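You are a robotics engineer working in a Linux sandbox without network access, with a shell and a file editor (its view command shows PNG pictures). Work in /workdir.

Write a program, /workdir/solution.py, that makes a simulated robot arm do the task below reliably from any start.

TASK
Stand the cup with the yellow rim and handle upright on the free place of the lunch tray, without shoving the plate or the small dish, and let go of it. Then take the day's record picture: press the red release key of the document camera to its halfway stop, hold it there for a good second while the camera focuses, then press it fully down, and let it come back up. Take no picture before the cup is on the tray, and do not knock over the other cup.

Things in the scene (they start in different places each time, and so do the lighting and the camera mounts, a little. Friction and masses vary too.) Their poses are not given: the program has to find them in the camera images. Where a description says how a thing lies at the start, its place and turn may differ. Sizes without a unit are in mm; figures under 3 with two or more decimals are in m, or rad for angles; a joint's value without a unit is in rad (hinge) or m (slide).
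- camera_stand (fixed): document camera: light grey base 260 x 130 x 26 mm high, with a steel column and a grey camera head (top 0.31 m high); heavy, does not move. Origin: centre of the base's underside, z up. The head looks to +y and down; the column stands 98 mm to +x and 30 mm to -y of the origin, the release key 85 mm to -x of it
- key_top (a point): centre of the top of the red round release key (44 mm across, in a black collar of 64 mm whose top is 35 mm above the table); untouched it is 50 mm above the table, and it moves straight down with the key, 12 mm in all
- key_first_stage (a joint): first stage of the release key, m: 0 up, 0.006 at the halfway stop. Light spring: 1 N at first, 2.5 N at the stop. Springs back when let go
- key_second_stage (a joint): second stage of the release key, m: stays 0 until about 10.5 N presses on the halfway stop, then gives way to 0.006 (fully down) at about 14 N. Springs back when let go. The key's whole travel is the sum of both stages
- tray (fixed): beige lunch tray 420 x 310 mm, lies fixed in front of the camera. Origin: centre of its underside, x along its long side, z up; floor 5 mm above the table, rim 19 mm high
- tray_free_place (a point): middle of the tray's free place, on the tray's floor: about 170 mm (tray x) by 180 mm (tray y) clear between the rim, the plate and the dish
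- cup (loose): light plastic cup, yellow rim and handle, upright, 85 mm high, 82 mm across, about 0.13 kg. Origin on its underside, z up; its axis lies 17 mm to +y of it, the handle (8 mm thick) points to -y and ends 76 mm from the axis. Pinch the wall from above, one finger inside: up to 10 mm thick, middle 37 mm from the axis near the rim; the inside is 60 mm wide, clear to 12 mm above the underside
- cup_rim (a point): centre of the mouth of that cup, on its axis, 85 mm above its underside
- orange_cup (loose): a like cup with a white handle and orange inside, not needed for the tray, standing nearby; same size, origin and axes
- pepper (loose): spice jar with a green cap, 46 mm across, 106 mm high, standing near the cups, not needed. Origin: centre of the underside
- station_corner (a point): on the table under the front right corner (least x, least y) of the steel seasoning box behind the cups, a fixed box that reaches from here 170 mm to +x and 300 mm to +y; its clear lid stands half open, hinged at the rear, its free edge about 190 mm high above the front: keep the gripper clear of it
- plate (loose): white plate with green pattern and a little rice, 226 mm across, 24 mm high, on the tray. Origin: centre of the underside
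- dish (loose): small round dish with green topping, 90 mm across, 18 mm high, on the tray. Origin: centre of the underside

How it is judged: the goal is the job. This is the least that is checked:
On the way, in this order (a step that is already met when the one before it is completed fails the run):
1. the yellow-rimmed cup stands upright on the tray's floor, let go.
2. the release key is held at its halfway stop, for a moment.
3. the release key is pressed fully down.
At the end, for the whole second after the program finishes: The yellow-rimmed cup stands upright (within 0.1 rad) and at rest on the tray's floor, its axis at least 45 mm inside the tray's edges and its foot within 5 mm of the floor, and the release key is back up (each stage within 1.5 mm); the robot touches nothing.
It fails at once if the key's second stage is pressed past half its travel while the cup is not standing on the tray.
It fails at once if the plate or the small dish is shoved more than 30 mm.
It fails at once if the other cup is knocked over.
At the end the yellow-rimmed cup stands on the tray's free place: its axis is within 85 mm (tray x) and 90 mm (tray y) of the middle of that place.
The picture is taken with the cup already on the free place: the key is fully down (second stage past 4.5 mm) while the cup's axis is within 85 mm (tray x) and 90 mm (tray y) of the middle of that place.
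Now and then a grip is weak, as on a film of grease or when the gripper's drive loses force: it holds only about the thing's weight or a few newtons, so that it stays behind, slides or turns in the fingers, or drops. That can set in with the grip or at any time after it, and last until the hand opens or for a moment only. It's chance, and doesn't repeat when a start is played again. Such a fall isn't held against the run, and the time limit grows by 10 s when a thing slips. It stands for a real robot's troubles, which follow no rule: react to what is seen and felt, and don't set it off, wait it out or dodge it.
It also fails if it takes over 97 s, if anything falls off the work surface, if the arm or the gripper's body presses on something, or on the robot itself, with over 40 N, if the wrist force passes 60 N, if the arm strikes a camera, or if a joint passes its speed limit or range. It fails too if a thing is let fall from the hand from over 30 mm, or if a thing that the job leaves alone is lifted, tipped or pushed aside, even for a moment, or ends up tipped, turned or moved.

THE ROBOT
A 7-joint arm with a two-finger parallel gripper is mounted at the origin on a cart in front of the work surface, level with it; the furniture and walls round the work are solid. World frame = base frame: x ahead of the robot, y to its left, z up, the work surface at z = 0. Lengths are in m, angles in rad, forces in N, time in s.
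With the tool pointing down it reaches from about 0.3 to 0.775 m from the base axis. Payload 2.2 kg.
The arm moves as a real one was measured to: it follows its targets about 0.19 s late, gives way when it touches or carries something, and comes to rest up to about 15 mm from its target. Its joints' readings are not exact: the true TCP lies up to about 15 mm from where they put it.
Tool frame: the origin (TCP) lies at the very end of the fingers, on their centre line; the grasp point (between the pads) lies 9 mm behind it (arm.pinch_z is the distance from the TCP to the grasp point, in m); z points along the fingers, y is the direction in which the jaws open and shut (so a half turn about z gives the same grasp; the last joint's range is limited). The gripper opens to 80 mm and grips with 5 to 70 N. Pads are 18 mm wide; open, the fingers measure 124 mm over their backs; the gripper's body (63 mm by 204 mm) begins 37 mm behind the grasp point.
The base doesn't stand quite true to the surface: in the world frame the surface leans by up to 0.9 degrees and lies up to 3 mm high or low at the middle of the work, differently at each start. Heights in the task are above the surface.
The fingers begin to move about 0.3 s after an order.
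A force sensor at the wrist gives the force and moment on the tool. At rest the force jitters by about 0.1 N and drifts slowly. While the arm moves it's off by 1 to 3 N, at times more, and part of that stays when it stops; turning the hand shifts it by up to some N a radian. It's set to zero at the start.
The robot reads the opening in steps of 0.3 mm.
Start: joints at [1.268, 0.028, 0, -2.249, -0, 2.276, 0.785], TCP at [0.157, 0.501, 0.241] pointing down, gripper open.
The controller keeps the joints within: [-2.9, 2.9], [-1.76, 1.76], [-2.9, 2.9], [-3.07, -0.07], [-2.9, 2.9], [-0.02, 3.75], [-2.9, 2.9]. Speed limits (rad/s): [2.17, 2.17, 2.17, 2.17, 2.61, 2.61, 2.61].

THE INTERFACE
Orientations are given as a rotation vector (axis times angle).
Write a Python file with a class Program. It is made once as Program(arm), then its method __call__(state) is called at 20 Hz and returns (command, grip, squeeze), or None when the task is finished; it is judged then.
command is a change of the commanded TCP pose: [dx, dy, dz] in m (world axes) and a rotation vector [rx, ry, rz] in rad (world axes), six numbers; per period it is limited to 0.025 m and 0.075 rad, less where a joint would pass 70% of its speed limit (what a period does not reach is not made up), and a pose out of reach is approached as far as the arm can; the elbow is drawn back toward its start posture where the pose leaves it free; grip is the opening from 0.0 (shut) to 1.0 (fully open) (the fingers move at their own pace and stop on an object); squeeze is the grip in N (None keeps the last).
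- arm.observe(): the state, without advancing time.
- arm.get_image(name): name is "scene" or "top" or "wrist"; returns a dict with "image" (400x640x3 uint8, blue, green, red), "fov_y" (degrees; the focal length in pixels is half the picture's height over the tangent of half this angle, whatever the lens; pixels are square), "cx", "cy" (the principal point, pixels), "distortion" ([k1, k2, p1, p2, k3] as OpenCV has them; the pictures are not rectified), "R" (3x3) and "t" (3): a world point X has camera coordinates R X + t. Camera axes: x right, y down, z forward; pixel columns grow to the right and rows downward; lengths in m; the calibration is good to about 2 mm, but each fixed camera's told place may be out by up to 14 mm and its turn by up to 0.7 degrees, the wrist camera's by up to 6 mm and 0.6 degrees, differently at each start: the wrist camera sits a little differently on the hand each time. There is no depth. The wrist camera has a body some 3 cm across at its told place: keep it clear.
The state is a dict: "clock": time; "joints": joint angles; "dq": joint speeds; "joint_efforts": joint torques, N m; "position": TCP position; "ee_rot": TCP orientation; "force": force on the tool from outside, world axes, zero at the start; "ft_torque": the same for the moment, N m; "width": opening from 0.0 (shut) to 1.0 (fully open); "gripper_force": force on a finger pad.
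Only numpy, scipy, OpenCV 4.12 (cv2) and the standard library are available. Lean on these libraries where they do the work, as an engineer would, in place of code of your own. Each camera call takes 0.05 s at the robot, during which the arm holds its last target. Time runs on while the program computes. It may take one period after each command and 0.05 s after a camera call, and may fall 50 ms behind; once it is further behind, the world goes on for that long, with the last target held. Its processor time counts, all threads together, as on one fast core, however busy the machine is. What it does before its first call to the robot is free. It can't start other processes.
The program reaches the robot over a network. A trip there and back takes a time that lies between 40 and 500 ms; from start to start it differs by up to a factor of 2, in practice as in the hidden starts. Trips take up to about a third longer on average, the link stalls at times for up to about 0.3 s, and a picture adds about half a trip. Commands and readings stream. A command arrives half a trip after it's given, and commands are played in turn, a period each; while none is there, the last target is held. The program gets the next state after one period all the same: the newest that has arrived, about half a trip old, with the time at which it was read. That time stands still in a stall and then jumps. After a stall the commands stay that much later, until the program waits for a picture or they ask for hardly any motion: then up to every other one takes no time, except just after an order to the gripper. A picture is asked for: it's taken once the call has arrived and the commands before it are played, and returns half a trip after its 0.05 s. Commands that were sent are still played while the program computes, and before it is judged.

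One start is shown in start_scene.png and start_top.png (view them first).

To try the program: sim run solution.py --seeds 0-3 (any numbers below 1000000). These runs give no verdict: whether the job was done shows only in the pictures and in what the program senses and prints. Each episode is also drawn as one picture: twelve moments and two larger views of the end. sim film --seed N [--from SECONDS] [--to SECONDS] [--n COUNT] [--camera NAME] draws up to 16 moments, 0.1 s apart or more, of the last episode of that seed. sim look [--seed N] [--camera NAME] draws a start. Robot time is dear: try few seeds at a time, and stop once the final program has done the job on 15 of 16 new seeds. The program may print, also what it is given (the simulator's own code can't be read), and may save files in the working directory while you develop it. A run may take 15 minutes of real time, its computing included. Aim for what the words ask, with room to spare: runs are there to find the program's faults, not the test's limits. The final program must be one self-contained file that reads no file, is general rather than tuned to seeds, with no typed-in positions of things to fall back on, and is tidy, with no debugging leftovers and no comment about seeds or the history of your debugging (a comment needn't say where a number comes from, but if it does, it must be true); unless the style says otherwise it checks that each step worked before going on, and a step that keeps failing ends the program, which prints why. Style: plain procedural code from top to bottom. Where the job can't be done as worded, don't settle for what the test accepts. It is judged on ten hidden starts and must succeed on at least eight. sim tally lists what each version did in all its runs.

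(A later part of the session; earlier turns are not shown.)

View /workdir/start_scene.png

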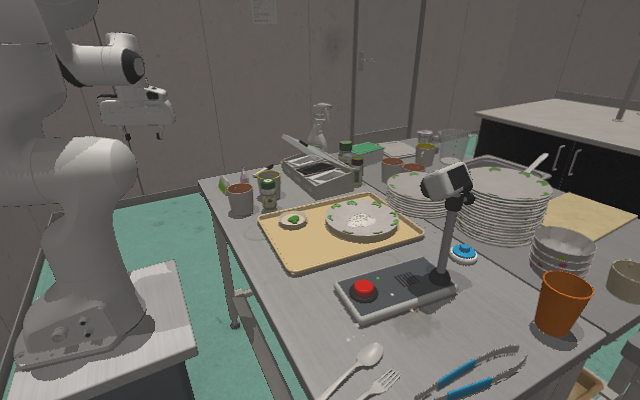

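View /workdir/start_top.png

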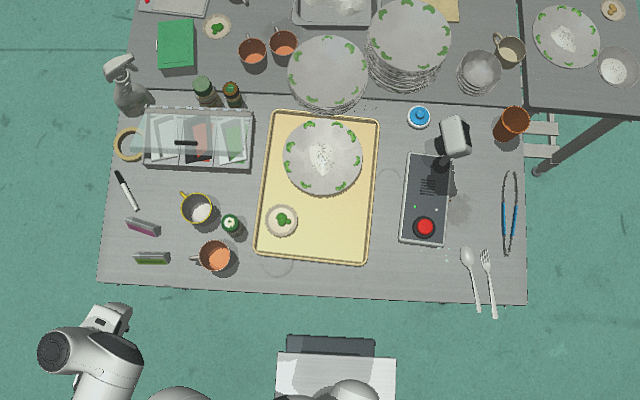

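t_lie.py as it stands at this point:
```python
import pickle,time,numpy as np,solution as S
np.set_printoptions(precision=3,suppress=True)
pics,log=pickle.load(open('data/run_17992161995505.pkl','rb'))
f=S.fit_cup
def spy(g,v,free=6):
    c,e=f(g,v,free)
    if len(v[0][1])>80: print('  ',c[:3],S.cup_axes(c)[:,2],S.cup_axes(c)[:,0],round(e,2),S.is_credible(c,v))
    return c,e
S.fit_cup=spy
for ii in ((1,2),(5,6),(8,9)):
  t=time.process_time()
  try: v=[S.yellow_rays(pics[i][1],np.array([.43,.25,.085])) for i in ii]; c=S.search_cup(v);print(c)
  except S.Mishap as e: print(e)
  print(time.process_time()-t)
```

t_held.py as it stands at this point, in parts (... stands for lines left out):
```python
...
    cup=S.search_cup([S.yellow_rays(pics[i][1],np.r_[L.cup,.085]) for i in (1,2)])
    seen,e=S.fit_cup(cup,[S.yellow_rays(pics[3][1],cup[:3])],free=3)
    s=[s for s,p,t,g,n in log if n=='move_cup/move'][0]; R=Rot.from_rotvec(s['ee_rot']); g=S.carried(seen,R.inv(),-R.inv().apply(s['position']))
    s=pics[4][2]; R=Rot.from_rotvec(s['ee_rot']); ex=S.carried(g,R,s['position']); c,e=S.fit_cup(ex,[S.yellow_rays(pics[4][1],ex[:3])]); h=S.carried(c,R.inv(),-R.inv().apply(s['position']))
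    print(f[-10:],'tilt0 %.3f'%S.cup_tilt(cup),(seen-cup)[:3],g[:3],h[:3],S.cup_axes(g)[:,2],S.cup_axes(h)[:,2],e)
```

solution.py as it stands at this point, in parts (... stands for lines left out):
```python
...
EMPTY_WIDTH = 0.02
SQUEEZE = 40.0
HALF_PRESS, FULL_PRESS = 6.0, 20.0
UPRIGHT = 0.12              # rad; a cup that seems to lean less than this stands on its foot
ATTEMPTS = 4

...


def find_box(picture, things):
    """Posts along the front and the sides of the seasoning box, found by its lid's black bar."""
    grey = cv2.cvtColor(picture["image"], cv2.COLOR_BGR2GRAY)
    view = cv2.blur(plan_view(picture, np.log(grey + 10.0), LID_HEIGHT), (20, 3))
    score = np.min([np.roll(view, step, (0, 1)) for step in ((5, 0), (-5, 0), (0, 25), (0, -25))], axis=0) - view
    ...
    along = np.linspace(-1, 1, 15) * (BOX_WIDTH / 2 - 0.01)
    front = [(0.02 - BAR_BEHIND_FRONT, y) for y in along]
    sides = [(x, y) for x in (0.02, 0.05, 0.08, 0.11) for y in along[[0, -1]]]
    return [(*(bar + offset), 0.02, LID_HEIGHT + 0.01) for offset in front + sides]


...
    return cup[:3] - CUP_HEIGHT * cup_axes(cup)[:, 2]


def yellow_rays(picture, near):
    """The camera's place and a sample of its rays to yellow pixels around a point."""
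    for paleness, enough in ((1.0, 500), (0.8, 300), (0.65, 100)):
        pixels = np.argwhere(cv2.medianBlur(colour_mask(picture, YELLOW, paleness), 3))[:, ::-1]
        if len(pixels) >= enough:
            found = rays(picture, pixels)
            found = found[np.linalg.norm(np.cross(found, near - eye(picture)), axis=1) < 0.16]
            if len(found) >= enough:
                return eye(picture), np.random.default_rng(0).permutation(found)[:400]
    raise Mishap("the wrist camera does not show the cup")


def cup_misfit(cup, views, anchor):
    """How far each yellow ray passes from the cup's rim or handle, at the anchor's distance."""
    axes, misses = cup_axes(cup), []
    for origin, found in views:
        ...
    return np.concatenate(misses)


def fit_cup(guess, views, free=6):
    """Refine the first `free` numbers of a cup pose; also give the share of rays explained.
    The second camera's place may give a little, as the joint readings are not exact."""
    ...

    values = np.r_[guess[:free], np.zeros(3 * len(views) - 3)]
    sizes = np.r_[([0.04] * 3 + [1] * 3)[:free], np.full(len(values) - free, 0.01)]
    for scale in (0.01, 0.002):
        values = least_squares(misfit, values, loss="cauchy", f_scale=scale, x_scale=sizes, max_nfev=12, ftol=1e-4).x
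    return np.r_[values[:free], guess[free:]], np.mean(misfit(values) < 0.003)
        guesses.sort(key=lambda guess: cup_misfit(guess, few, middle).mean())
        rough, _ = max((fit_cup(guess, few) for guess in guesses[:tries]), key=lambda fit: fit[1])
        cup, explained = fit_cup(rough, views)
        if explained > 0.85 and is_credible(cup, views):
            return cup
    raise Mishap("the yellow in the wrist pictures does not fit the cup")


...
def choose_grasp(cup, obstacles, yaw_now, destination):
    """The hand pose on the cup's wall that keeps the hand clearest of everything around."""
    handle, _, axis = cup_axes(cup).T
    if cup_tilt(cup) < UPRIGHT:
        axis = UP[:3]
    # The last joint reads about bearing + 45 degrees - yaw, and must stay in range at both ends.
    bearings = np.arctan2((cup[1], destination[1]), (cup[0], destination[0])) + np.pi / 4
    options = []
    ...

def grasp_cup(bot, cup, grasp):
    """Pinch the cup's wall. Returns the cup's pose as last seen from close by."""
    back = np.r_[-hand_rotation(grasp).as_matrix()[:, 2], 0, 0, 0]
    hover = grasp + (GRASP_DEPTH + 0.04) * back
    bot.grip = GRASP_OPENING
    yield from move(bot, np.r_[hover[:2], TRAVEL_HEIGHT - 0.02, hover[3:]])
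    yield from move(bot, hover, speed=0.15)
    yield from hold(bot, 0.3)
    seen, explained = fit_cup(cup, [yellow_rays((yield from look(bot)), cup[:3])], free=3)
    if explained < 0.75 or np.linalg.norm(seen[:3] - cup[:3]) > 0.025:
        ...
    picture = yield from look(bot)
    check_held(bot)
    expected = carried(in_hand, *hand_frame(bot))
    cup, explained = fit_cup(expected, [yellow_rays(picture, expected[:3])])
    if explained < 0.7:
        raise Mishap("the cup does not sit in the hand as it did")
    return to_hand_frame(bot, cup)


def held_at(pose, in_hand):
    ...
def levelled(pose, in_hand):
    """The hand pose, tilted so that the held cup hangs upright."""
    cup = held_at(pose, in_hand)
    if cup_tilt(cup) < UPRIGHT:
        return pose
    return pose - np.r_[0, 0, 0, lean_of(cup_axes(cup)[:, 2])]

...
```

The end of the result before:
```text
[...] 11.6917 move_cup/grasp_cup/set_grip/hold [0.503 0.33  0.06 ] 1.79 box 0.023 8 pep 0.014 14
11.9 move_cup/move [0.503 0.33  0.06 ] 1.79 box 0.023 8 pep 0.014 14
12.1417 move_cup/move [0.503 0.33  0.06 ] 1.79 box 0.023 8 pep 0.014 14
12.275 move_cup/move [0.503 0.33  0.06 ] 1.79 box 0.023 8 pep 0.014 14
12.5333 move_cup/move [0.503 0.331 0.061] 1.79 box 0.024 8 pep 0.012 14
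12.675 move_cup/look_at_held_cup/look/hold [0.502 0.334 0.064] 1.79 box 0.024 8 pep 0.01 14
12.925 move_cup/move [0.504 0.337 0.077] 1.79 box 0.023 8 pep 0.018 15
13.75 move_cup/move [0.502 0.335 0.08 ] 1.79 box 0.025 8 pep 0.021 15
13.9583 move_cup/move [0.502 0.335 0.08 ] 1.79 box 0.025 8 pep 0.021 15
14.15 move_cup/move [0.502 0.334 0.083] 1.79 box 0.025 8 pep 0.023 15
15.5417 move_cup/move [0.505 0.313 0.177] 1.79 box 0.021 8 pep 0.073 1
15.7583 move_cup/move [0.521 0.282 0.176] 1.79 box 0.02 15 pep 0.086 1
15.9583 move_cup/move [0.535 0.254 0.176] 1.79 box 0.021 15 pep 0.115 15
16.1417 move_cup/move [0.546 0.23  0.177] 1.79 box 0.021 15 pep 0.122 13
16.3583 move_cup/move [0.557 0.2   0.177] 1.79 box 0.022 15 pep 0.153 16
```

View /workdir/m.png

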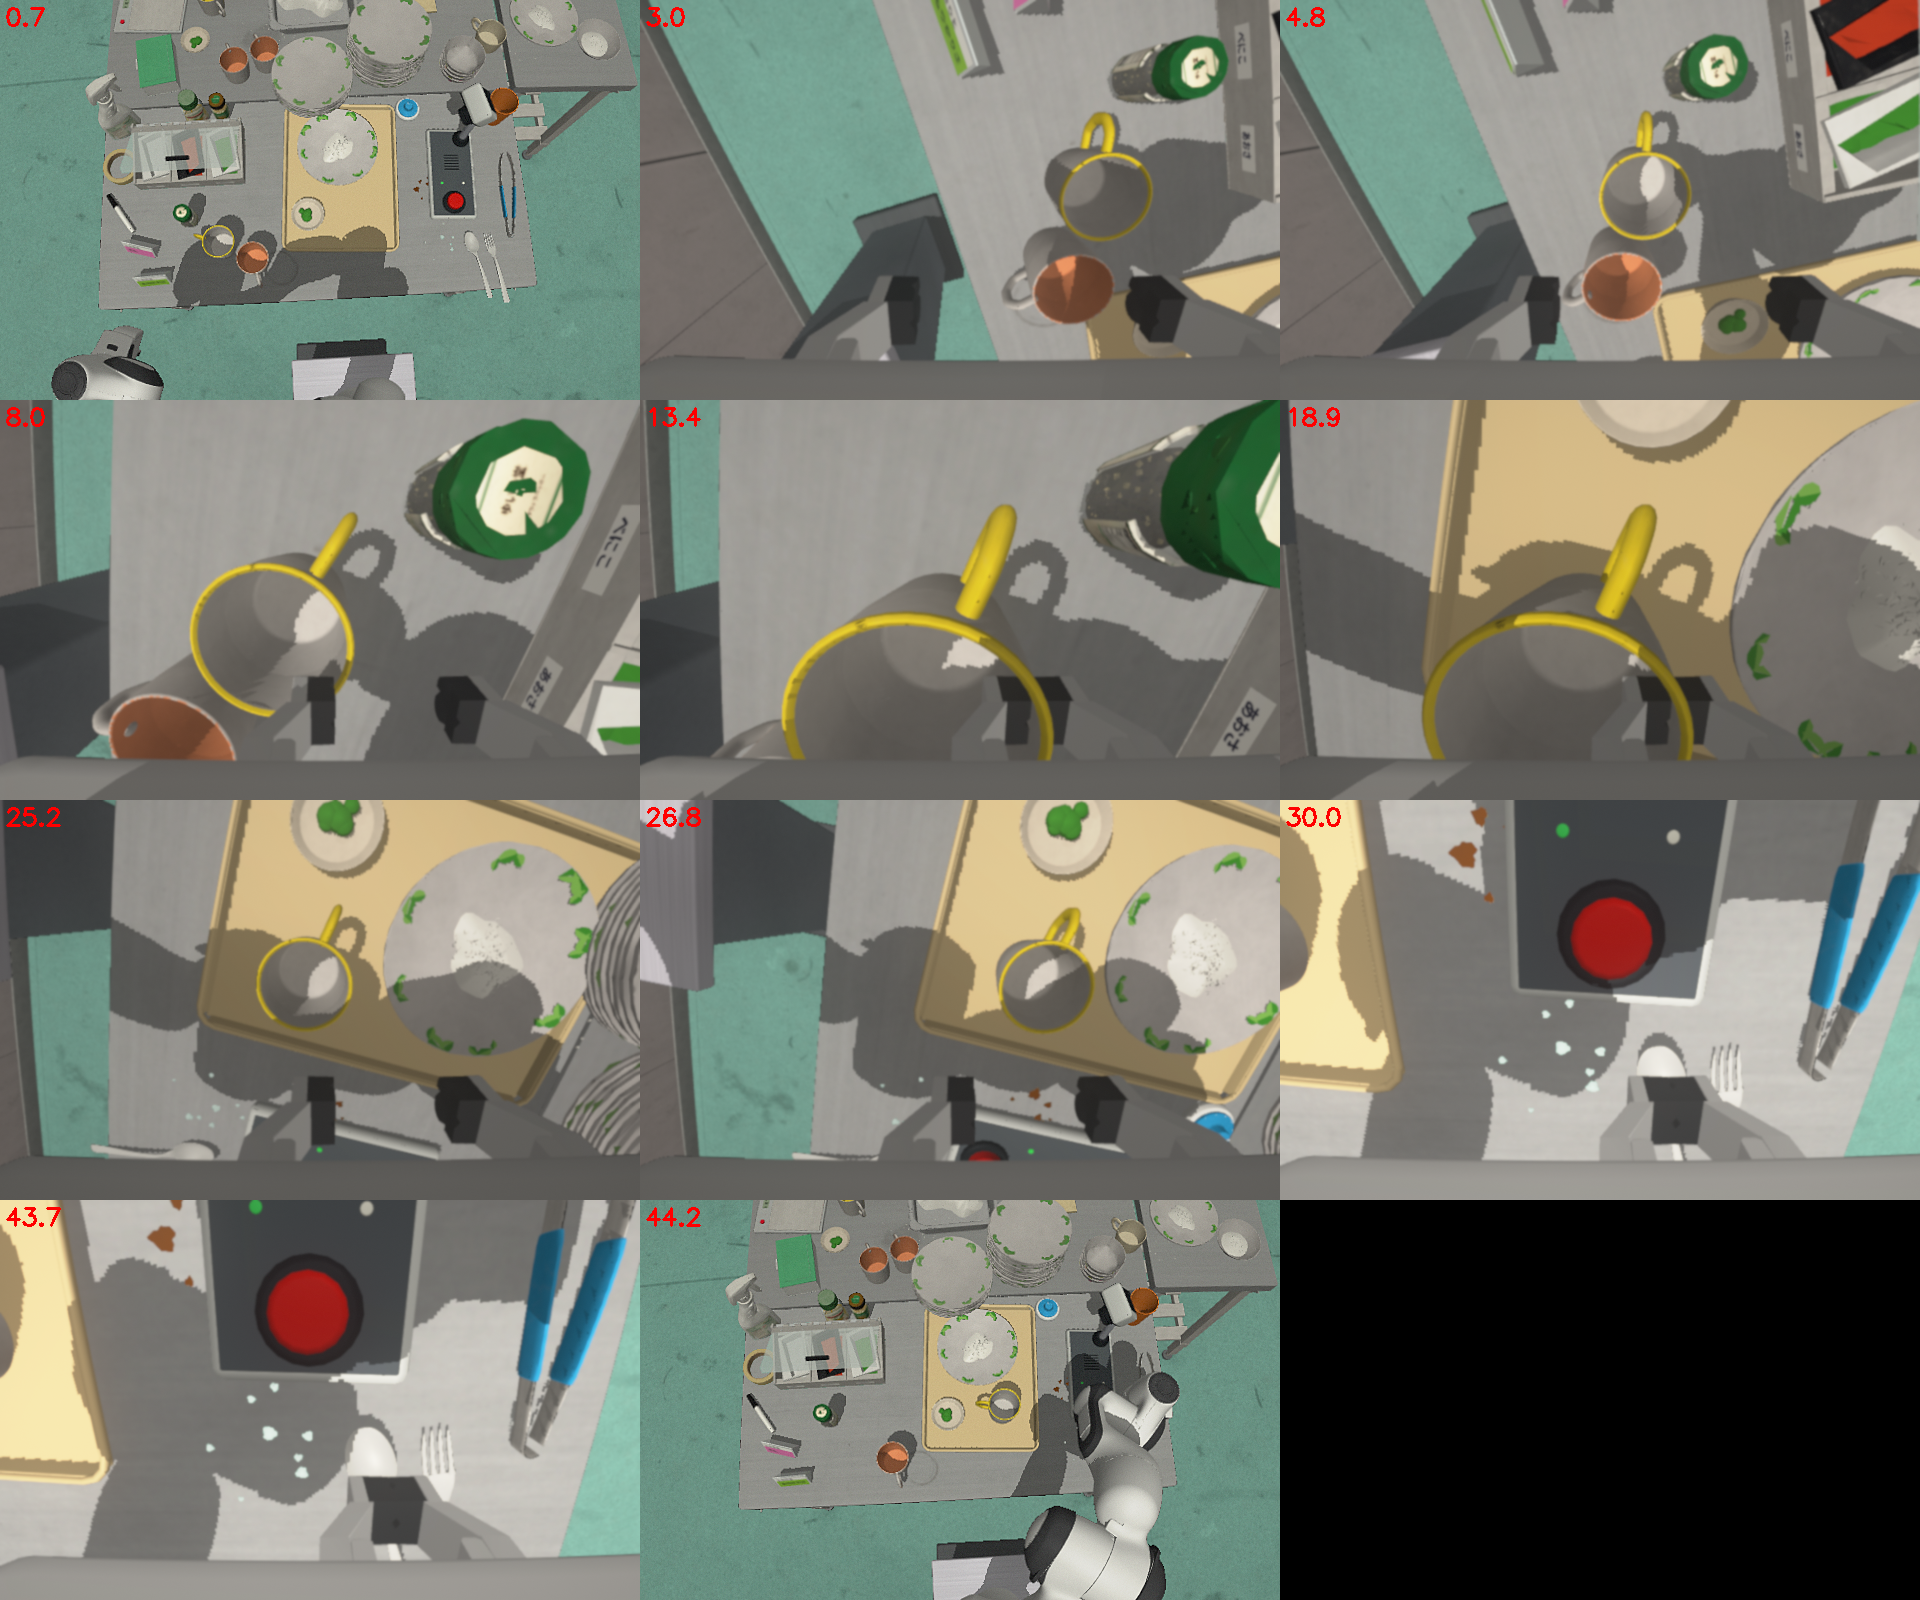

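```bash
cd /workdir; python3 - <<'E'
s=open('solution.py').read()
def rep(a,b):
    global s
    assert s.count(a)==1,(a,s.count(a)); s=s.replace(a,b)
def between(a,b,new):
    global s
    i=s.index(a); j=s.index(b,i); s=s[:i]+new+s[j:]
between("def yellow_rays","def cup_misfit",'''def yellow_rays(picture, near):
    """The camera's place and a sample of its rays to the purest yellow around a point."""
    mask = cv2.medianBlur(colour_mask(picture, YELLOW, paleness=0.7), 3) > 0
    if mask.sum() >= 200:
        found = rays(picture, np.argwhere(mask)[:, ::-1])
        saturation = cv2.cvtColor(picture["image"], cv2.COLOR_BGR2HSV)[mask, 1]
        saturation[np.linalg.norm(np.cross(found, near - eye(picture)), axis=1) > 0.16] = 0
        purest = np.sort(saturation)[-200]
        if purest > 0.85 * YELLOW[2]:
            return eye(picture), np.random.default_rng(0).permutation(found[saturation > 0.75 * purest])[:400]
    raise Mishap("the wrist camera does not show the cup")


''')
rep("def fit_cup(guess, views, free=6):","def fit_cup(guess, views, free=6, scales=(0.01, 0.002)):")
rep("    for scale in (0.01, 0.002):","    for scale in scales:")
rep('''        if explained > 0.85 and is_credible(cup, views):
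            return cup
''','''        if explained > 0.8 and is_credible(cup, views):
            if cup_tilt(cup) < UPRIGHT:
                cup[3:] = 0, 0, np.arctan2(cup_axes(cup)[1, 0], cup_axes(cup)[0, 0])
            return cup
''')
rep('''    if cup_tilt(cup) < UPRIGHT:
        axis = UP[:3]
''','')
rep("UPRIGHT = 0.12 ","UPRIGHT = 0.15 ")
rep('''    cup, explained = fit_cup(expected, [yellow_rays(picture, expected[:3])])
    if explained < 0.7:
        raise Mishap("the cup does not sit in the hand as it did")
    return to_hand_frame(bot, cup)
''','''    views = [yellow_rays(picture, expected[:3])]
    cup, explained = fit_cup(expected, views, scales=(0.002,))
    if explained < 0.95:
        cup, explained = max((cup, explained), fit_cup(expected, views), key=lambda fit: fit[1])
    if explained < 0.8:
        raise Mishap("the cup does not sit in the hand as it did")
    return to_hand_frame(bot, cup)
''')
rep("    back = np.r_[-hand_rotation(grasp).as_matrix()[:, 2], 0, 0, 0]","    back = np.r_[cup_axes(cup)[:, 2], 0, 0, 0]")
rep("    return [(*(bar + offset), 0.02, LID_HEIGHT + 0.01)","    return [(*(bar + offset), 0.028, LID_HEIGHT + 0.01)")
rep('''by its lid's black bar."""''','''by its lid's black bar.
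    They stand 8 mm proud of the box, to keep the hand clear of the lid."""''')
rep('''    yield from move(bot, hover, speed=0.15)
''','''    yield from hold(bot, 0.4)
    yield from move(bot, hover, speed=0.13)
''')
open('solution.py','w').write(s)
t=open('t_held.py').read().replace("ex[:3])]); h=","ex[:3])],scales=(.002,)); h=").replace("print(f[-10:],'tilt0 %.3f'%S.cup_tilt(cup),","n=len([1 for s,p,t,g,nm in log if 'look_at_key' in nm and 0]); k=[i for i,p in enumerate(pics) if p[0]=='wrist']; near=[s['position'] for s,p,t,g,nm in log if 'set_down' in nm][-1]; ii=k[-4:-2] if '51530313' not in f else k[-3:-1]; e2=S.search_cup([S.yellow_rays(pics[i][1],near) for i in ii]); print(f[-10:],e2[:5],")
open('t_held.py','w').write(t)
E
python3 t_held.py data/run_1799215* data/run_17992163* data/run_17992164*; python3 t_lie.py; python3 t_layout.py 0 120 | awk '{print $8}' | sort -n | head -8 | tr '\n' ' '; cat solution.py
```

```text
530313.pkl [ 0.541 -0.076  0.093  0.     0.   ] [-0.002  0.005  0.003] [-0.003  0.033 -0.016] [-0.005  0.043 -0.015] [ 0.005  0.008 -1.   ] [ 0.033  0.048 -0.998] 1.0
245360.pkl [ 0.469 -0.081  0.091  0.     0.   ] [-0.006  0.004  0.003] [-0.004  0.04  -0.017] [-0.004  0.037 -0.018] [-0.003  0.081 -0.997] [ 0.017  0.041 -0.999] 1.0
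246783.pkl [ 0.523 -0.06   0.088  0.     0.   ] [-0.006  0.004  0.003] [ 0.     0.04  -0.015] [-0.014  0.051  0.026] [ 0.002  0.083 -0.997] [-0.015 -0.026 -1.   ] 0.855
249554.pkl [ 0.546 -0.049  0.086  0.     0.   ] [-0.006  0.001  0.001] [ 0.001 -0.041 -0.015] [-0.002 -0.039 -0.018] [ 0.001 -0.081 -0.997] [-0.006 -0.065 -0.998] 1.0
905809.pkl [ 0.494 -0.098  0.089  0.     0.   ] [-0.004  0.002  0.004] [-0.003 -0.038 -0.017] [-0.002 -0.039 -0.017] [ 0.002 -0.079 -0.997] [ 0.048 -0.057 -0.997] 1.0
484816.pkl [ 0.508 -0.034  0.091  0.     0.   ] [-0.003 -0.001  0.001] [ 0.    -0.036 -0.017] [-0.004 -0.041 -0.019] [-0.    -0.08  -0.997] [ 0.039 -0.044 -0.998] 1.0
486291.pkl [0.505 0.018 0.096 0.    0.   ] [-0.006 -0.002  0.001] [ 0.    -0.038 -0.016] [ 0.001 -0.037 -0.018] [ 0.004 -0.087 -0.996] [ 0.026 -0.063 -0.998] 1.0
491530.pkl [0.434 0.038 0.083 0.    0.   ] [-0.008 -0.     0.001] [ 0.001 -0.037 -0.016] [ 0.002 -0.038 -0.018] [ 0.005 -0.081 -0.997] [ 0.013 -0.075 -0.997] 1.0
492828.pkl [ 0.505 -0.008  0.09   0.     0.   ] [-0.007  0.002  0.   ] [ 0.003 -0.04  -0.017] [-0.001 -0.041 -0.019] [-0.001 -0.078 -0.997] [ 0.025 -0.083 -0.996] 1.0
982142.pkl [ 0.521 -0.045  0.09   0.     0.   ] [-0.006  0.002  0.002] [-0.    -0.036 -0.016] [-0.002 -0.037 -0.017] [ 0.002 -0.08  -0.997] [ 0.03  -0.069 -0.997] 1.0
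045690.pkl [ 0.549 -0.084  0.087  0.     0.   ] [-0.005 -0.003  0.001] [-0.    -0.039 -0.016] [-0.005 -0.043  0.009] [ 0.009 -0.085 -0.996] [ 0.044 -0.052 -0.998] 1.0
087235.pkl [ 0.478 -0.103  0.084  0.     0.   ] [-0.011  0.    -0.003] [ 0.001 -0.039 -0.015] [-0.007 -0.038 -0.018] [ 0.004 -0.088 -0.996] [ 0.022 -0.075 -0.997] 1.0
699914.pkl [ 0.54  -0.066  0.088  0.     0.   ] [-0.005 -0.002 -0.   ] [ 0.    -0.036 -0.017] [-0.003 -0.037 -0.019] [ 0.009 -0.082 -0.997] [ 0.029 -0.056 -0.998] 1.0
700288.pkl [ 0.527 -0.042  0.085  0.     0.   ] [ 0.001 -0.002  0.003] [ 0.    -0.037 -0.02 ] [-0.004 -0.042 -0.021] [ 0.002 -0.079 -0.997] [ 0.096 -0.055 -0.994] 1.0
701241.pkl [ 0.562 -0.057  0.089  0.     0.   ] [-0.003 -0.005  0.004] [-0.001 -0.038 -0.017] [ 0.001 -0.04  -0.019] [-0.003 -0.083 -0.997] [ 0.065 -0.033 -0.997] 1.0
704497.pkl [ 0.534 -0.027  0.082  0.     0.   ] [-0.003 -0.     0.001] [-0.001 -0.038 -0.018] [-0.    -0.041 -0.019] [-0.004 -0.081 -0.997] [ 0.027 -0.052 -0.998] 1.0
159566.pkl [ 0.503 -0.048  0.088  0.     0.   ] [-0.003  0.004  0.003] [ 0.002  0.04  -0.016] [ 0.001  0.039 -0.016] [ 0.003  0.081 -0.997] [ 0.018  0.071 -0.997] 1.0
180747.pkl [ 0.545 -0.059  0.091  0.     0.   ] [-0.003  0.    -0.002] [ 0.003 -0.039 -0.015] [ 0.004 -0.043 -0.018] [-0.002 -0.079 -0.997] [-0.002 -0.062 -0.998] 1.0
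190970.pkl [0.46  0.01  0.085 0.    0.   ] [-0.006 -0.004  0.001] [-0.003 -0.035 -0.018] [ 0.005 -0.039 -0.018] [ 0.002 -0.079 -0.997] [ 0.085 -0.057 -0.995] 1.0
205947.pkl [ 0.487 -0.07   0.091  0.     0.   ] [-0.004  0.001  0.001] [ 0.001 -0.038 -0.018] [ 0.005 -0.042 -0.019] [ 0.004 -0.088 -0.996] [ 0.023 -0.041 -0.999] 1.0
   [0.416 0.277 0.084] [-0.045  0.047  0.998] [-0.14   0.989 -0.053] 1.0 True
[0.416 0.277 0.084 0.    0.    1.711]
0.271885336
   [0.405 0.291 0.083] [0.133 0.726 0.674] [ 0.891  0.21  -0.402] 0.98 False
   [0.408 0.287 0.089] [0.159 0.704 0.693] [ 0.864  0.241 -0.443] 0.98 False
   [0.459 0.255 0.069] [0.974 0.123 0.189] [-0.204  0.839  0.505] 0.83 False
the yellow in the wrist pictures does not fit the cup
1.3402604269999998
   [0.418 0.274 0.162] [ 0.357 -0.671  0.65 ] [ 0.858 -0.04  -0.512] 0.96 False
   [0.438 0.273 0.18 ] [ 0.891 -0.149  0.429] [ 0.433  0.561 -0.706] 0.93 False
   [0.401 0.316 0.08 ] [-0.263  0.965  0.018] [ 0.699  0.204 -0.686] 1.0 True
[ 0.401  0.316  0.08  -1.562  0.39   0.801]
1.4501621839999999
0.007 0.01 0.015 0.015 0.015 0.015 0.019 0.02 """Stand the yellow-rimmed cup on the tray's free place, then work the camera's release key.

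The top camera gives the layout, the wrist camera the exact place of the cup and the key, and
the wrist force every contact. job() at the end of the file lists the steps in order.

A hand pose is six numbers: TCP position, tilt about world x and y, and yaw (unwrapped).
A cup pose is six numbers: centre of the mouth and a rotation vector (z up, handle along x).
A post is an upright cylinder (x, y, radius, height); the height is the top of an obstacle
or the bottom of a moving part.
"""
from collections import deque
from types import SimpleNamespace

import cv2
import numpy as np
from scipy.optimize import least_squares
from scipy.spatial import cKDTree
from scipy.spatial.transform import Rotation

PERIOD = 0.05
UP = np.array([0, 0, 1.0, 0, 0, 0])

# Sizes of things, m
CUP_HEIGHT, CUP_RADIUS, WALL_RADIUS, HANDLE_REACH = 0.085, 0.041, 0.038, 0.076
HANDLE_RADIUS = 0.004
WALL_FLARE = 0.08           # rad, slope of the cup's wall
PEPPER_HEIGHT, PEPPER_RADIUS = 0.106, 0.023
TRAY_SIZE, TRAY_FLOOR, TRAY_RIM, TRAY_RIM_WIDTH = (0.420, 0.310), 0.005, 0.019, 0.012
PLATE_RADIUS, PLATE_TOP, DISH_RADIUS, DISH_TOP = 0.113, 0.029, 0.045, 0.023
KEY_HEIGHT, KEY_RADIUS, KEY_STAGE, KEY_BEVEL = 0.050, 0.022, 0.006, 0.004
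LID_HEIGHT, BOX_WIDTH, BAR_BEHIND_FRONT = 0.19, 0.30, 0.032
STAND_FROM_KEY, STAND_RADIUS, STAND_HEIGHT = (0.183, -0.010), 0.09, 0.31    # column and head
CARD_HEIGHT = 0.065

# Handling
TRAVEL_HEIGHT = 0.25        # fingertips well above the lid of the seasoning box
CARRY_LIFT = 0.045          # the cup's foot clears everything on the tray
GRASP_DEPTH = 0.022
GRASP_OPENING = 0.5
EMPTY_WIDTH = 0.02
SQUEEZE = 40.0
HALF_PRESS, FULL_PRESS = 6.0, 20.0
UPRIGHT = 0.15              # rad; a cup that seems to lean less than this stands on its foot
ATTEMPTS = 4

# Plan view: rows run along x, columns along y
CELL = 0.0025
PLAN_ORIGIN = np.array([0.1, -0.7])
PLAN_SHAPE = (360, 620)
PLAN_XY = PLAN_ORIGIN + CELL * np.indices(PLAN_SHAPE).transpose(1, 2, 0)
IN_REACH = np.abs(np.linalg.norm(PLAN_XY, axis=2) - 0.55) < 0.27

# OpenCV HSV ranges: lowest hue, highest hue, least saturation, least value
YELLOW = (22, 33, 130, 50)
ORANGE = (5, 21, 85, 40)
GREEN = (45, 80, 110, 25)
RED = (172, 4, 100, 50)
PINK = (145, 171, 70, 40)
LIME = (35, 55, 85, 30)
FLOOR_TEAL = (65, 100, 35, 30)


class Failure(Exception):
    """The job cannot go on."""


class Mishap(Exception):
    """A step did not work and may be tried again."""


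# ---------------------------------------------------------------- pictures

def intrinsics(picture):
    focal = picture["image"].shape[0] / 2 / np.tan(np.radians(picture["fov_y"]) / 2)
    matrix = np.array([[focal, 0, picture["cx"]], [0, focal, picture["cy"]], [0, 0, 1]])
    return matrix, np.array(picture["distortion"], float)


def eye(picture):
    return -picture["R"].T @ picture["t"]


def rays(picture, pixels):
    """Unit world directions through pixels."""
    flat = cv2.undistortPoints(np.asarray(pixels, float).reshape(-1, 1, 2), *intrinsics(picture))
    return unit(np.c_[flat[:, 0], np.ones(len(flat))] @ picture["R"])


def unit(vectors):
    return vectors / np.linalg.norm(vectors, axis=-1, keepdims=True)


def colour_mask(picture, colour, paleness=1.0):
    low, high, least_saturation, least_value = colour
    hue, saturation, value = cv2.split(cv2.cvtColor(picture["image"], cv2.COLOR_BGR2HSV))
    in_hue = (hue.astype(int) - low) % 180 <= (high - low) % 180
    return (in_hue & (saturation >= paleness * least_saturation) & (value >= least_value)).astype(np.uint8)


def colour_weight(picture, colour):
    """Like colour_mask, but a pixel washed out by glare still counts in part."""
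    return np.mean([colour_mask(picture, colour, paleness) for paleness in (1.0, 0.75, 0.5)], axis=0)


def plan_view(picture, layer, height):
    """Resample a layer of the picture on the level plane at the given height."""
    R, t = picture["R"], picture["t"]
    to_camera = np.c_[R[:, 1] * CELL, R[:, 0] * CELL, R @ np.r_[PLAN_ORIGIN, height] + t]
    maps = cv2.initUndistortRectifyMap(*intrinsics(picture), np.linalg.inv(to_camera), np.eye(3),
                                       PLAN_SHAPE[::-1], cv2.CV_32FC1)
    return cv2.remap(layer.astype(np.float32), *maps, cv2.INTER_LINEAR)


def cells(points):
    """Index into a plan view for world points."""
    index = np.rint((points - PLAN_ORIGIN) / CELL).astype(int)
    index = np.clip(index, 0, np.subtract(PLAN_SHAPE, 1))
    return index[..., 0], index[..., 1]


def distance_from(point):
    return np.linalg.norm(PLAN_XY - point, axis=2)


def distance_to(mask):
    return CELL * cv2.distanceTransform((mask == 0).astype(np.uint8), cv2.DIST_L2, cv2.DIST_MASK_PRECISE)


def ring_mean(view, inner, outer):
    reach = int(outer / CELL) + 1
    radius = CELL * np.hypot(*np.mgrid[-reach:reach + 1, -reach:reach + 1])
    ring = ((radius >= inner) & (radius <= outer)).astype(np.float32)
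    return cv2.filter2D(view, -1, ring / ring.sum())


def best_place(score, allowed, least, name):
    score = np.where(allowed, score, -np.inf)
    index = np.unravel_index(np.argmax(score), PLAN_SHAPE)
    if score[index] < least:
        raise Failure(f"the top camera does not show {name}")
    return PLAN_XY[index]


# ---------------------------------------------------------------- layout, from the top camera

def find_yellow_cup(picture):
    view = plan_view(picture, colour_weight(picture, YELLOW), CUP_HEIGHT)
    score = ring_mean(view, 0.037, 0.043) - np.maximum(ring_mean(view, 0.025, 0.033), ring_mean(view, 0.047, 0.055))
    return best_place(score, IN_REACH, 0.08, "the yellow-rimmed cup")


def find_round(picture, colour, height, radii, allowed, name):
    """The centre of a coloured disc or ring that stands out from what is around it."""
    view = plan_view(picture, colour_weight(picture, colour), height)
    score = ring_mean(view, *radii) - ring_mean(view, radii[1] + 0.004, radii[1] + 0.014)
    return best_place(score, allowed, 0.2, name)


def find_tray(picture):
    """A plan of the distance inside the tray's edge, and the centres of the plate and the dish."""
    blue, green, red = cv2.split(cv2.blur(picture["image"], (3, 3)).astype(np.float32) + 1)
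    warmth = (np.minimum(red, green) - blue) / np.maximum(red, green)
    warmth[cv2.dilate(colour_mask(picture, YELLOW), np.ones((3, 3))) > 0] = 0
    view = plan_view(picture, warmth, TRAY_RIM)
    view -= np.median(view[IN_REACH])
    for threshold in (0.08, 0.05, 0.12, 0.03, 0.18):
        warm = cv2.morphologyEx((view > threshold).astype(np.uint8), cv2.MORPH_OPEN, np.ones((3, 3)))
        outlines, _ = cv2.findContours(warm, cv2.RETR_EXTERNAL, cv2.CHAIN_APPROX_SIMPLE)
        box = cv2.minAreaRect(max(outlines, key=cv2.contourArea))
        if np.allclose(CELL * np.sort(box[1])[::-1], TRAY_SIZE, atol=0.02):
            break
    else:
        raise Failure("the top camera does not show the tray")
    tray = cv2.fillConvexPoly(np.zeros(PLAN_SHAPE, np.uint8), np.rint(cv2.boxPoints(box)).astype(int), 1)
    inset = distance_to(tray == 0)

    greens = colour_weight(picture, GREEN)
    pattern = ring_mean(plan_view(picture, greens, PLATE_TOP), 0.085, 0.108)
    bare = ring_mean(view, 0, PLATE_RADIUS)
    plate = best_place(pattern - bare, inset > PLATE_RADIUS - 0.01, -0.2, "the plate")
    topping = ring_mean(plan_view(picture, greens, DISH_TOP), 0, 0.02)
    beside_plate = (inset > DISH_RADIUS) & (distance_from(plate) > PLATE_RADIUS + 0.03)
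    dish = best_place(topping, beside_plate, 0.15, "the dish")
    return inset, plate, dish


def find_box(picture, things):
    """Posts along the front and the sides of the seasoning box, found by its lid's black bar.
    They stand 8 mm proud of the box, to keep the hand clear of the lid."""
    grey = cv2.cvtColor(picture["image"], cv2.COLOR_BGR2GRAY)
    view = cv2.blur(plan_view(picture, np.log(grey + 10.0), LID_HEIGHT), (20, 3))
    score = np.min([np.roll(view, step, (0, 1)) for step in ((5, 0), (-5, 0), (0, 25), (0, -25))], axis=0) - view
    behind = (PLAN_XY[..., 0] > things[:, 0].max() + 0.04) & (distance_from(things.mean(0)) < 0.42)
    bar = best_place(score, behind, 0.3, "the seasoning box")
    along = np.linspace(-1, 1, 15) * (BOX_WIDTH / 2 - 0.01)
    front = [(0.02 - BAR_BEHIND_FRONT, y) for y in along]
    sides = [(x, y) for x in (0.02, 0.05, 0.08, 0.11) for y in along[[0, -1]]]
    return [(*(bar + offset), 0.028, LID_HEIGHT + 0.01) for offset in front + sides]


def find_cards(picture, things):
    """Posts covering the coloured menu cards that stand near the cups."""
    view = plan_view(picture, colour_mask(picture, PINK) | colour_mask(picture, LIME), 0.02)
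    solid = cv2.morphologyEx((view > 0.5).astype(np.uint8), cv2.MORPH_OPEN, np.ones((3, 3)))
    points = PLAN_XY[(solid > 0) & (distance_from(things.mean(0)) < 0.4)]
    squares, members = np.unique(np.floor(points / 0.025), axis=0, return_inverse=True)
    centres = [points[members.ravel() == i].mean(0) for i in range(len(squares))]
    return [(x + 0.01, y, 0.022, CARD_HEIGHT) for x, y in centres]


def find_layout(picture):
    """Everything the job needs, in the top camera's own (slightly shifted) world frame.

    room is a plan of the clear radius on the tray's floor. hazard is a plan of how badly a
    slipping cup would land: on the tray's rim, the plate, the dish or near the table's edge.
    """
    cup = find_yellow_cup(picture)
    inset, plate, dish = find_tray(picture)
    off_tray = IN_REACH & (inset == 0)
    near_cup = off_tray & (distance_from(cup) < 0.4)
    key = find_round(picture, RED, KEY_HEIGHT, (0, KEY_RADIUS), off_tray, "the release key")
    orange = find_round(picture, ORANGE, CUP_HEIGHT, (0, CUP_RADIUS - 0.002), near_cup, "the orange cup")
    pepper = find_round(picture, GREEN, PEPPER_HEIGHT, (0.015, PEPPER_RADIUS), near_cup, "the pepper")

    things = np.array([cup, orange, pepper])
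    obstacles = [(*orange, CUP_RADIUS, CUP_HEIGHT),
                 (*orange, HANDLE_REACH, CUP_HEIGHT - 0.005),       # its white handle may point anywhere
                 (*pepper, PEPPER_RADIUS + 0.002, PEPPER_HEIGHT),
                 (*(key + STAND_FROM_KEY), STAND_RADIUS, STAND_HEIGHT)]
    obstacles += find_box(picture, things)
    obstacles += [post for post in find_cards(picture, things) if inset[cells(np.array(post[:2]))] == 0]

    crockery = np.minimum(distance_from(plate) - PLATE_RADIUS, distance_from(dish) - DISH_RADIUS)
    floor = plan_view(picture, colour_mask(picture, FLOOR_TEAL), 0) > 0.5
    table_edge = distance_to(cv2.morphologyEx(floor.astype(np.uint8), cv2.MORPH_OPEN, np.ones((9, 9))))
    uneven = distance_to((crockery < 0) | ((inset > 0) & (inset < TRAY_RIM_WIDTH)))
    return SimpleNamespace(cup=cup, key=key, obstacles=np.array(obstacles),
                           room=np.minimum(inset - TRAY_RIM_WIDTH, crockery),
< truncated lines 272-502 >
... in range(1, len(way)):
        way[i, 2] = max(way[i, 2], way[i - 1, 2] - lengths[best, i])
    return way


# ---------------------------------------------------------------- motion

def send(bot, pose, trim=(1, 1, 1, 1, 1, 1)):
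    """One period. Friction makes the arm miss its target, so a slow integrator trims the chosen
    axes; it compares with the nearest recent pose, as the readings come late."""
    bot.pose = np.array(pose)
    bot.recent.append(bot.pose)
    recent = np.array(bot.recent)
    turn = hand_rotation(recent) * Rotation.from_rotvec(bot.state["ee_rot"]).inv()
    errors = np.c_[recent[:, :3] - bot.state["position"], turn.as_rotvec()]
    error = errors[np.argmin(np.linalg.norm(errors * (1, 1, 1, 0.2, 0.2, 0.2), axis=1))]
    limit = np.repeat((0.02, 0.06), 3)
    bot.trim = np.clip(bot.trim + 0.9 * PERIOD * error * trim, -limit, limit)

    position = bot.pose[:3] + bot.trim[:3]
    rotation = Rotation.from_rotvec(bot.trim[3:]) * hand_rotation(bot.pose)
    command = np.r_[position - bot.sent_position, (rotation * bot.sent_rotation.inv()).as_rotvec()]
    bot.sent_position, bot.sent_rotation = position, rotation
    yield command, bot.grip, SQUEEZE
    bot.forces.append(bot.state["force"])


def force(bot, periods=3):
    return np.mean(list(bot.forces)[-periods:], axis=0)


def hold(bot, seconds, trim=1):
    for _ in range(round(seconds / PERIOD)):
        yield from send(bot, bot.pose, trim)


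def move(bot, poses, speed=0.25, check=None):
    """Go through the poses with a smooth start and stop; check(bot) runs every period."""
    way = np.vstack([bot.pose, poses])
    strides = np.diff(way, axis=0)
    times = np.maximum(np.linalg.norm(strides[:, :3], axis=1) / speed, np.linalg.norm(strides[:, 3:], axis=1) / 1.25)
    times = np.r_[0, np.cumsum(times + 1e-9)]
    count = int((times[-1] + 0.4) / PERIOD)
    pace = np.minimum(np.minimum(np.arange(1, count + 1), np.arange(count, 0, -1)), 8)
    for time in times[-1] * np.cumsum(pace) / pace.sum():
        yield from send(bot, [np.interp(time, times, column) for column in way.T])
        if check:
            check(bot)


def rise(bot, height):
    if bot.pose[2] < height:
        yield from move(bot, bot.pose + UP * (height - bot.pose[2]))


def look(bot, camera="wrist"):
    yield from hold(bot, 0.35)
    picture = bot.arm.get_image(camera)
    picture["R"], picture["t"] = np.array(picture["R"]), np.array(picture["t"])
    bot.state = bot.arm.observe()
    return picture


def set_grip(bot, opening):
    """Order the fingers and wait until they have moved and come to rest."""
    bot.grip = opening
    before = bot.state["width"]
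    widths = deque(maxlen=4)
    for _ in range(round(2.5 / PERIOD)):
        yield from hold(bot, PERIOD, trim=0)
        widths.append((bot.state["clock"], bot.state["width"]))
        elapsed, change = np.ptp(widths, axis=0)
        moved = abs(bot.state["width"] - before) > 0.05 or abs(before - opening) < 0.05
        if moved and elapsed > 0.1 and change < 0.005:
            return


def push_down(bot, zero, target, lowest, top_speed, check=None):
    """Lower the hand, more slowly as the force rises, until it presses with about the target
    force. False if it comes to the lowest height first. It waits while the link stalls."""
    clocks = deque(maxlen=3)
    while (pressing := force(bot)[2] - zero) < target:
        if bot.pose[2] < lowest:
            return False
        stalled = clocks.count(bot.state["clock"]) >= 2
        clocks.append(bot.state["clock"])
        speed = 0 if stalled else np.clip(top_speed * (target - pressing) / min(target, 5), 0.003, top_speed)
        free = pressing < 1.0
        yield from send(bot, bot.pose - UP * speed * PERIOD, (free, free, 0, free, free, free))
        if check:
            check(bot)
    return True


# ---------------------------------------------------------------- steps

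def locate_cup(bot, near):
    """The cup's pose from two wrist pictures taken side by side above it."""
    above = np.r_[near, TRAVEL_HEIGHT, 0, 0, bot.pose[5]]
    sideways = 0.09 * hand_rotation(above).as_matrix()[:, 1]
    sideways *= np.sign(sideways[1] - sideways[0])      # away from the document camera
    stops = sorted([above, above + np.r_[sideways, 0, 0, 0]], key=lambda pose: np.linalg.norm(pose - bot.pose))
    yield from rise(bot, TRAVEL_HEIGHT - 0.02)
    views = []
    for pose in stops:
        yield from move(bot, pose)
        views.append(yellow_rays((yield from look(bot)), np.r_[near, CUP_HEIGHT]))
    return search_cup(views)


def grasp_cup(bot, cup, grasp):
    """Pinch the cup's wall. Returns the cup's pose as last seen from close by."""
    back = np.r_[cup_axes(cup)[:, 2], 0, 0, 0]
    hover = grasp + (GRASP_DEPTH + 0.04) * back
    bot.grip = GRASP_OPENING
    yield from move(bot, np.r_[hover[:2], TRAVEL_HEIGHT - 0.02, hover[3:]])
    yield from hold(bot, 0.4)
    yield from move(bot, hover, speed=0.13)
    yield from hold(bot, 0.3)
    seen, explained = fit_cup(cup, [yellow_rays((yield from look(bot)), cup[:3])], free=3)
    if explained < 0.75 or np.linalg.norm(seen[:3] - cup[:3]) > 0.025:
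        raise Mishap("the cup is not where it was seen")
    grasp = grasp + seen - cup
    zero = force(bot)

    def check_free(bot):
        if np.linalg.norm(force(bot) - zero) > 7:
            raise Mishap("the hand met something on its way to the cup")

    yield from move(bot, grasp + (GRASP_DEPTH + 0.02) * back, speed=0.06, check=check_free)
    yield from move(bot, grasp, speed=0.05, check=check_free)
    yield from hold(bot, 0.6)
    check_free(bot)
    yield from set_grip(bot, 0.0)
    if not EMPTY_WIDTH < bot.state["width"] < 0.25:
        raise Mishap("the fingers did not close on the cup's wall")
    return seen


def holding(bot):
    return bot.grip == 0 and bot.state["width"] > EMPTY_WIDTH


def check_held(bot):
    if not holding(bot):
        raise Mishap("the cup slipped out of the fingers")


def hand_frame(bot):
    return Rotation.from_rotvec(bot.state["ee_rot"]), bot.state["position"]


def to_hand_frame(bot, cup):
    rotation, position = hand_frame(bot)
    return carried(cup, rotation.inv(), -rotation.inv().apply(position))


def look_at_held_cup(bot, in_hand):
    """The held cup's pose in the hand's frame, given the last one known."""
    picture = yield from look(bot)
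    check_held(bot)
    expected = carried(in_hand, *hand_frame(bot))
    views = [yellow_rays(picture, expected[:3])]
    cup, explained = fit_cup(expected, views, scales=(0.002,))
    if explained < 0.95:
        cup, explained = max((cup, explained), fit_cup(expected, views), key=lambda fit: fit[1])
    if explained < 0.8:
        raise Mishap("the cup does not sit in the hand as it did")
    return to_hand_frame(bot, cup)


def held_at(pose, in_hand):
    return carried(in_hand, hand_rotation(pose), pose[:3])


def levelled(pose, in_hand):
    """The hand pose, tilted so that the held cup hangs upright."""
    cup = held_at(pose, in_hand)
    if cup_tilt(cup) < UPRIGHT:
        return pose
    return pose - np.r_[0, 0, 0, lean_of(cup_axes(cup)[:, 2])]


def set_down(bot, landing):
    """Lower the hand to about the landing height, until the cup is felt to stand, and let go."""
    if bot.pose[2] > landing + 0.018:
        yield from move(bot, bot.pose - UP * (bot.pose[2] - landing - 0.016), speed=0.1, check=check_held)
    yield from hold(bot, 0.5)
    # A cup that slides in the fingers gives no force; the lowest height is well past its landing.
    yield from push_down(bot, force(bot, 6)[2], 4.0, landing - 0.028, 0.018, check_held)
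    yield from set_grip(bot, GRASP_OPENING)


def move_cup(bot, cup, layout, shift):
    """One try at taking the cup to the free place."""
    obstacles = layout.obstacles + np.r_[shift[:2], 0, shift[2]]
    spot = choose_spot(layout.room, unit(cup_axes(cup)[:2, 0]))
    cup = yield from grasp_cup(bot, cup, choose_grasp(cup, obstacles, bot.pose[5], spot))
    grasp, gripped = bot.pose, to_hand_frame(bot, cup)
    aside = choose_way_out(np.vstack([cup_posts(cup), hand_posts(grasp)]), obstacles)

    # Lift it a little and see that it has come along
    try:
        yield from move(bot, grasp + aside + np.outer((0.015, 0.03), UP), speed=0.08, check=check_held)
        in_hand = yield from look_at_held_cup(bot, gripped)
        turned = np.arccos(min(cup_axes(in_hand)[:, 2] @ cup_axes(gripped)[:, 2], 1))
        if in_hand[2] - gripped[2] > 0.008 or turned > 0.25:
            raise Mishap("the cup slid in the fingers")
        if bot.state["gripper_force"] < SQUEEZE / 3:
            raise Mishap("the grip has gone weak")
    except Mishap:
        if holding(bot):
            yield from set_down(bot, grasp[2])
        raise

    # Carry it
    start = levelled(bot.pose, in_hand)
    cup = held_at(start, in_hand)
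    parts = np.vstack([cup_posts(cup), hand_posts(start)])
    way = plan_carry(parts, layout.obstacles + np.r_[shift[:2], 0, 0], layout.hazard, cup[:2] - shift[:2], spot)
    poses = start + np.c_[way - (0, 0, cup_foot(cup)[2] - shift[2]), np.zeros((len(way), 3))]
    yield from move(bot, poses[0], speed=0.12, check=check_held)
    yield from move(bot, poses, speed=0.15, check=check_held)

    # Stand it on the free place, allowing for any way it has moved in the fingers
    try:
        in_hand = yield from look_at_held_cup(bot, in_hand)
    except Mishap:
        check_held(bot)
    pose = levelled(bot.pose, in_hand)
    to_go = np.r_[spot, TRAY_FLOOR] + shift - cup_foot(held_at(pose, in_hand))
    if np.linalg.norm(np.r_[to_go[:2], 0.1 * (pose - bot.pose)[3:]]) > 0.008:
        yield from move(bot, pose + np.r_[to_go[:2], 0, 0, 0, 0], speed=0.1, check=check_held)
    yield from set_down(bot, pose[2] + to_go[2])


def find_cup(bot, near, shift):
    """Look for the cup where it is expected, and failing that with the top camera."""
    try:
        return (yield from locate_cup(bot, near))
    except Mishap as mishap:
        print(f"Looking further, as {mishap}.")
    yield from move(bot, bot.home)
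    near = find_yellow_cup((yield from look(bot, "top"))) + shift[:2]
    return (yield from locate_cup(bot, near))


def stands_on_free_place(cup, layout, shift):
    foot = cup_foot(cup) - shift
    on_floor = abs(foot[2] - TRAY_FLOOR) < 0.02
    return cup_tilt(cup) < UPRIGHT and on_floor and layout.room[cells(foot[:2])] > CUP_RADIUS + 0.012


def look_at_key(bot, near):
    """The centre of the key's top, seen with the wrist camera straight above it.
    At zero yaw the hand's long side lies across the way to the document camera's head."""
    pose = np.r_[near[:2], near[2] + 0.08, 0, 0, 0]
    pose[:2] -= hand_rotation(pose).apply(WRIST_CAMERA)[:2]
    bot.grip = 0.0
    yield from move(bot, [pose + UP * 0.07, pose] if bot.pose[2] > pose[2] + 0.07 else pose)
    return measure_key((yield from look(bot)), near)


def hold_halfway(bot, zero):
    """Keep the force between the first stage's spring and the second stage's, for 1.7 s on end."""
    since = bot.state["clock"]
    for _ in range(round(8 / PERIOD)):
        excess = force(bot)[2] - zero - HALF_PRESS
        if abs(excess) > 2.2:
            since = bot.state["clock"]
        elif bot.state["clock"] - since > 1.7:
            return
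        yield from send(bot, bot.pose + UP * np.sign(excess) * 0.002 * PERIOD * (abs(excess) > 1.5), trim=0)
    raise Mishap("the key would not stay at its halfway stop")


def press_key(bot, key):
    """With shut fingers: half press, hold, full press."""
    yield from move(bot, np.r_[key + (0, 0, 0.04), bot.pose[3:]], speed=0.12)
    yield from move(bot, np.r_[key + (0, 0, 0.014), bot.pose[3:]], speed=0.05)
    yield from hold(bot, 0.7)
    zero = force(bot, 5)[2]
    if not (yield from push_down(bot, zero, HALF_PRESS - 1, key[2] - 0.04, 0.011)):
        raise Mishap("the key's halfway stop was not felt")
    yield from hold_halfway(bot, zero)
    halfway = bot.state["position"][2]
    if not (yield from push_down(bot, zero, FULL_PRESS, key[2] - 0.08, 0.012)):
        raise Mishap("the key's bottom was not felt")
    yield from hold(bot, 0.5, trim=0)
    travel = halfway - bot.state["position"][2]
    if not 0.75 * KEY_STAGE < travel < 1.6 * KEY_STAGE:
        raise Mishap(f"the key went {1000 * travel:.1f} mm from its halfway stop, not one stage")


def job(bot):
    # 1. Find everything, then the cup exactly. The difference ties the top camera to the arm.
    layout = find_layout((yield from look(bot, "top")))
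    cup = yield from find_cup(bot, layout.cup, np.zeros(3))
    shift = cup[:3] - np.r_[layout.cup, CUP_HEIGHT]

    # 2. Move the cup, until it is seen to stand on the free place.
    for _ in range(ATTEMPTS):
        if cup_tilt(cup) > 0.7:
            raise Failure("the cup lies on its side")
        try:
            yield from move_cup(bot, cup, layout, shift)
        except Mishap as mishap:
            print(f"Trying again, as {mishap}.")
        near = bot.state["position"][:2]
        if bot.grip != GRASP_OPENING:
            yield from set_grip(bot, GRASP_OPENING)
        cup = yield from find_cup(bot, near, shift)
        if stands_on_free_place(cup, layout, shift):
            break
    else:
        raise Failure("the cup could not be stood on the tray's free place")

    # 3. Take the picture.
    key = np.r_[layout.key, KEY_HEIGHT] + shift
    for _ in range(ATTEMPTS):
        try:
            key = yield from look_at_key(bot, key)
            yield from press_key(bot, key)
            break
        except Mishap as mishap:
            print(f"Trying again, as {mishap}.")
            yield from rise(bot, key[2] + 0.05)
    else:
        raise Failure("the release key could not be pressed")

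    # 4. Let the key come back up, and see that it has.
    yield from move(bot, np.r_[key + (0, 0, 0.04), bot.pose[3:]], speed=0.08)
    released = yield from look_at_key(bot, key)
    if released[2] < key[2] - 0.8 * KEY_STAGE:
        raise Failure("the release key does not seem to have come back up")
    print("Done: the cup stands on the tray and the picture is taken.")


class Program:
    def __init__(self, arm):
        state = arm.observe()
        rotation = Rotation.from_rotvec(state["ee_rot"])
        across = rotation.as_matrix()[:, 0]
        self.bot = SimpleNamespace(
            arm=arm, state=state, grip=1.0, trim=np.zeros(6),
            pose=np.r_[state["position"], 0, 0, np.arctan2(across[1], across[0])],
            sent_position=np.array(state["position"]), sent_rotation=rotation,
            recent=deque(maxlen=18), forces=deque([state["force"]], maxlen=20))
        self.bot.home = self.bot.pose
        self.steps = job(self.bot)

    def __call__(self, state):
        self.bot.state = state
        try:
            return next(self.steps, None)
        except (Failure, Mishap) as failure:
            print(f"Stopped: {failure}.")
            return None
```

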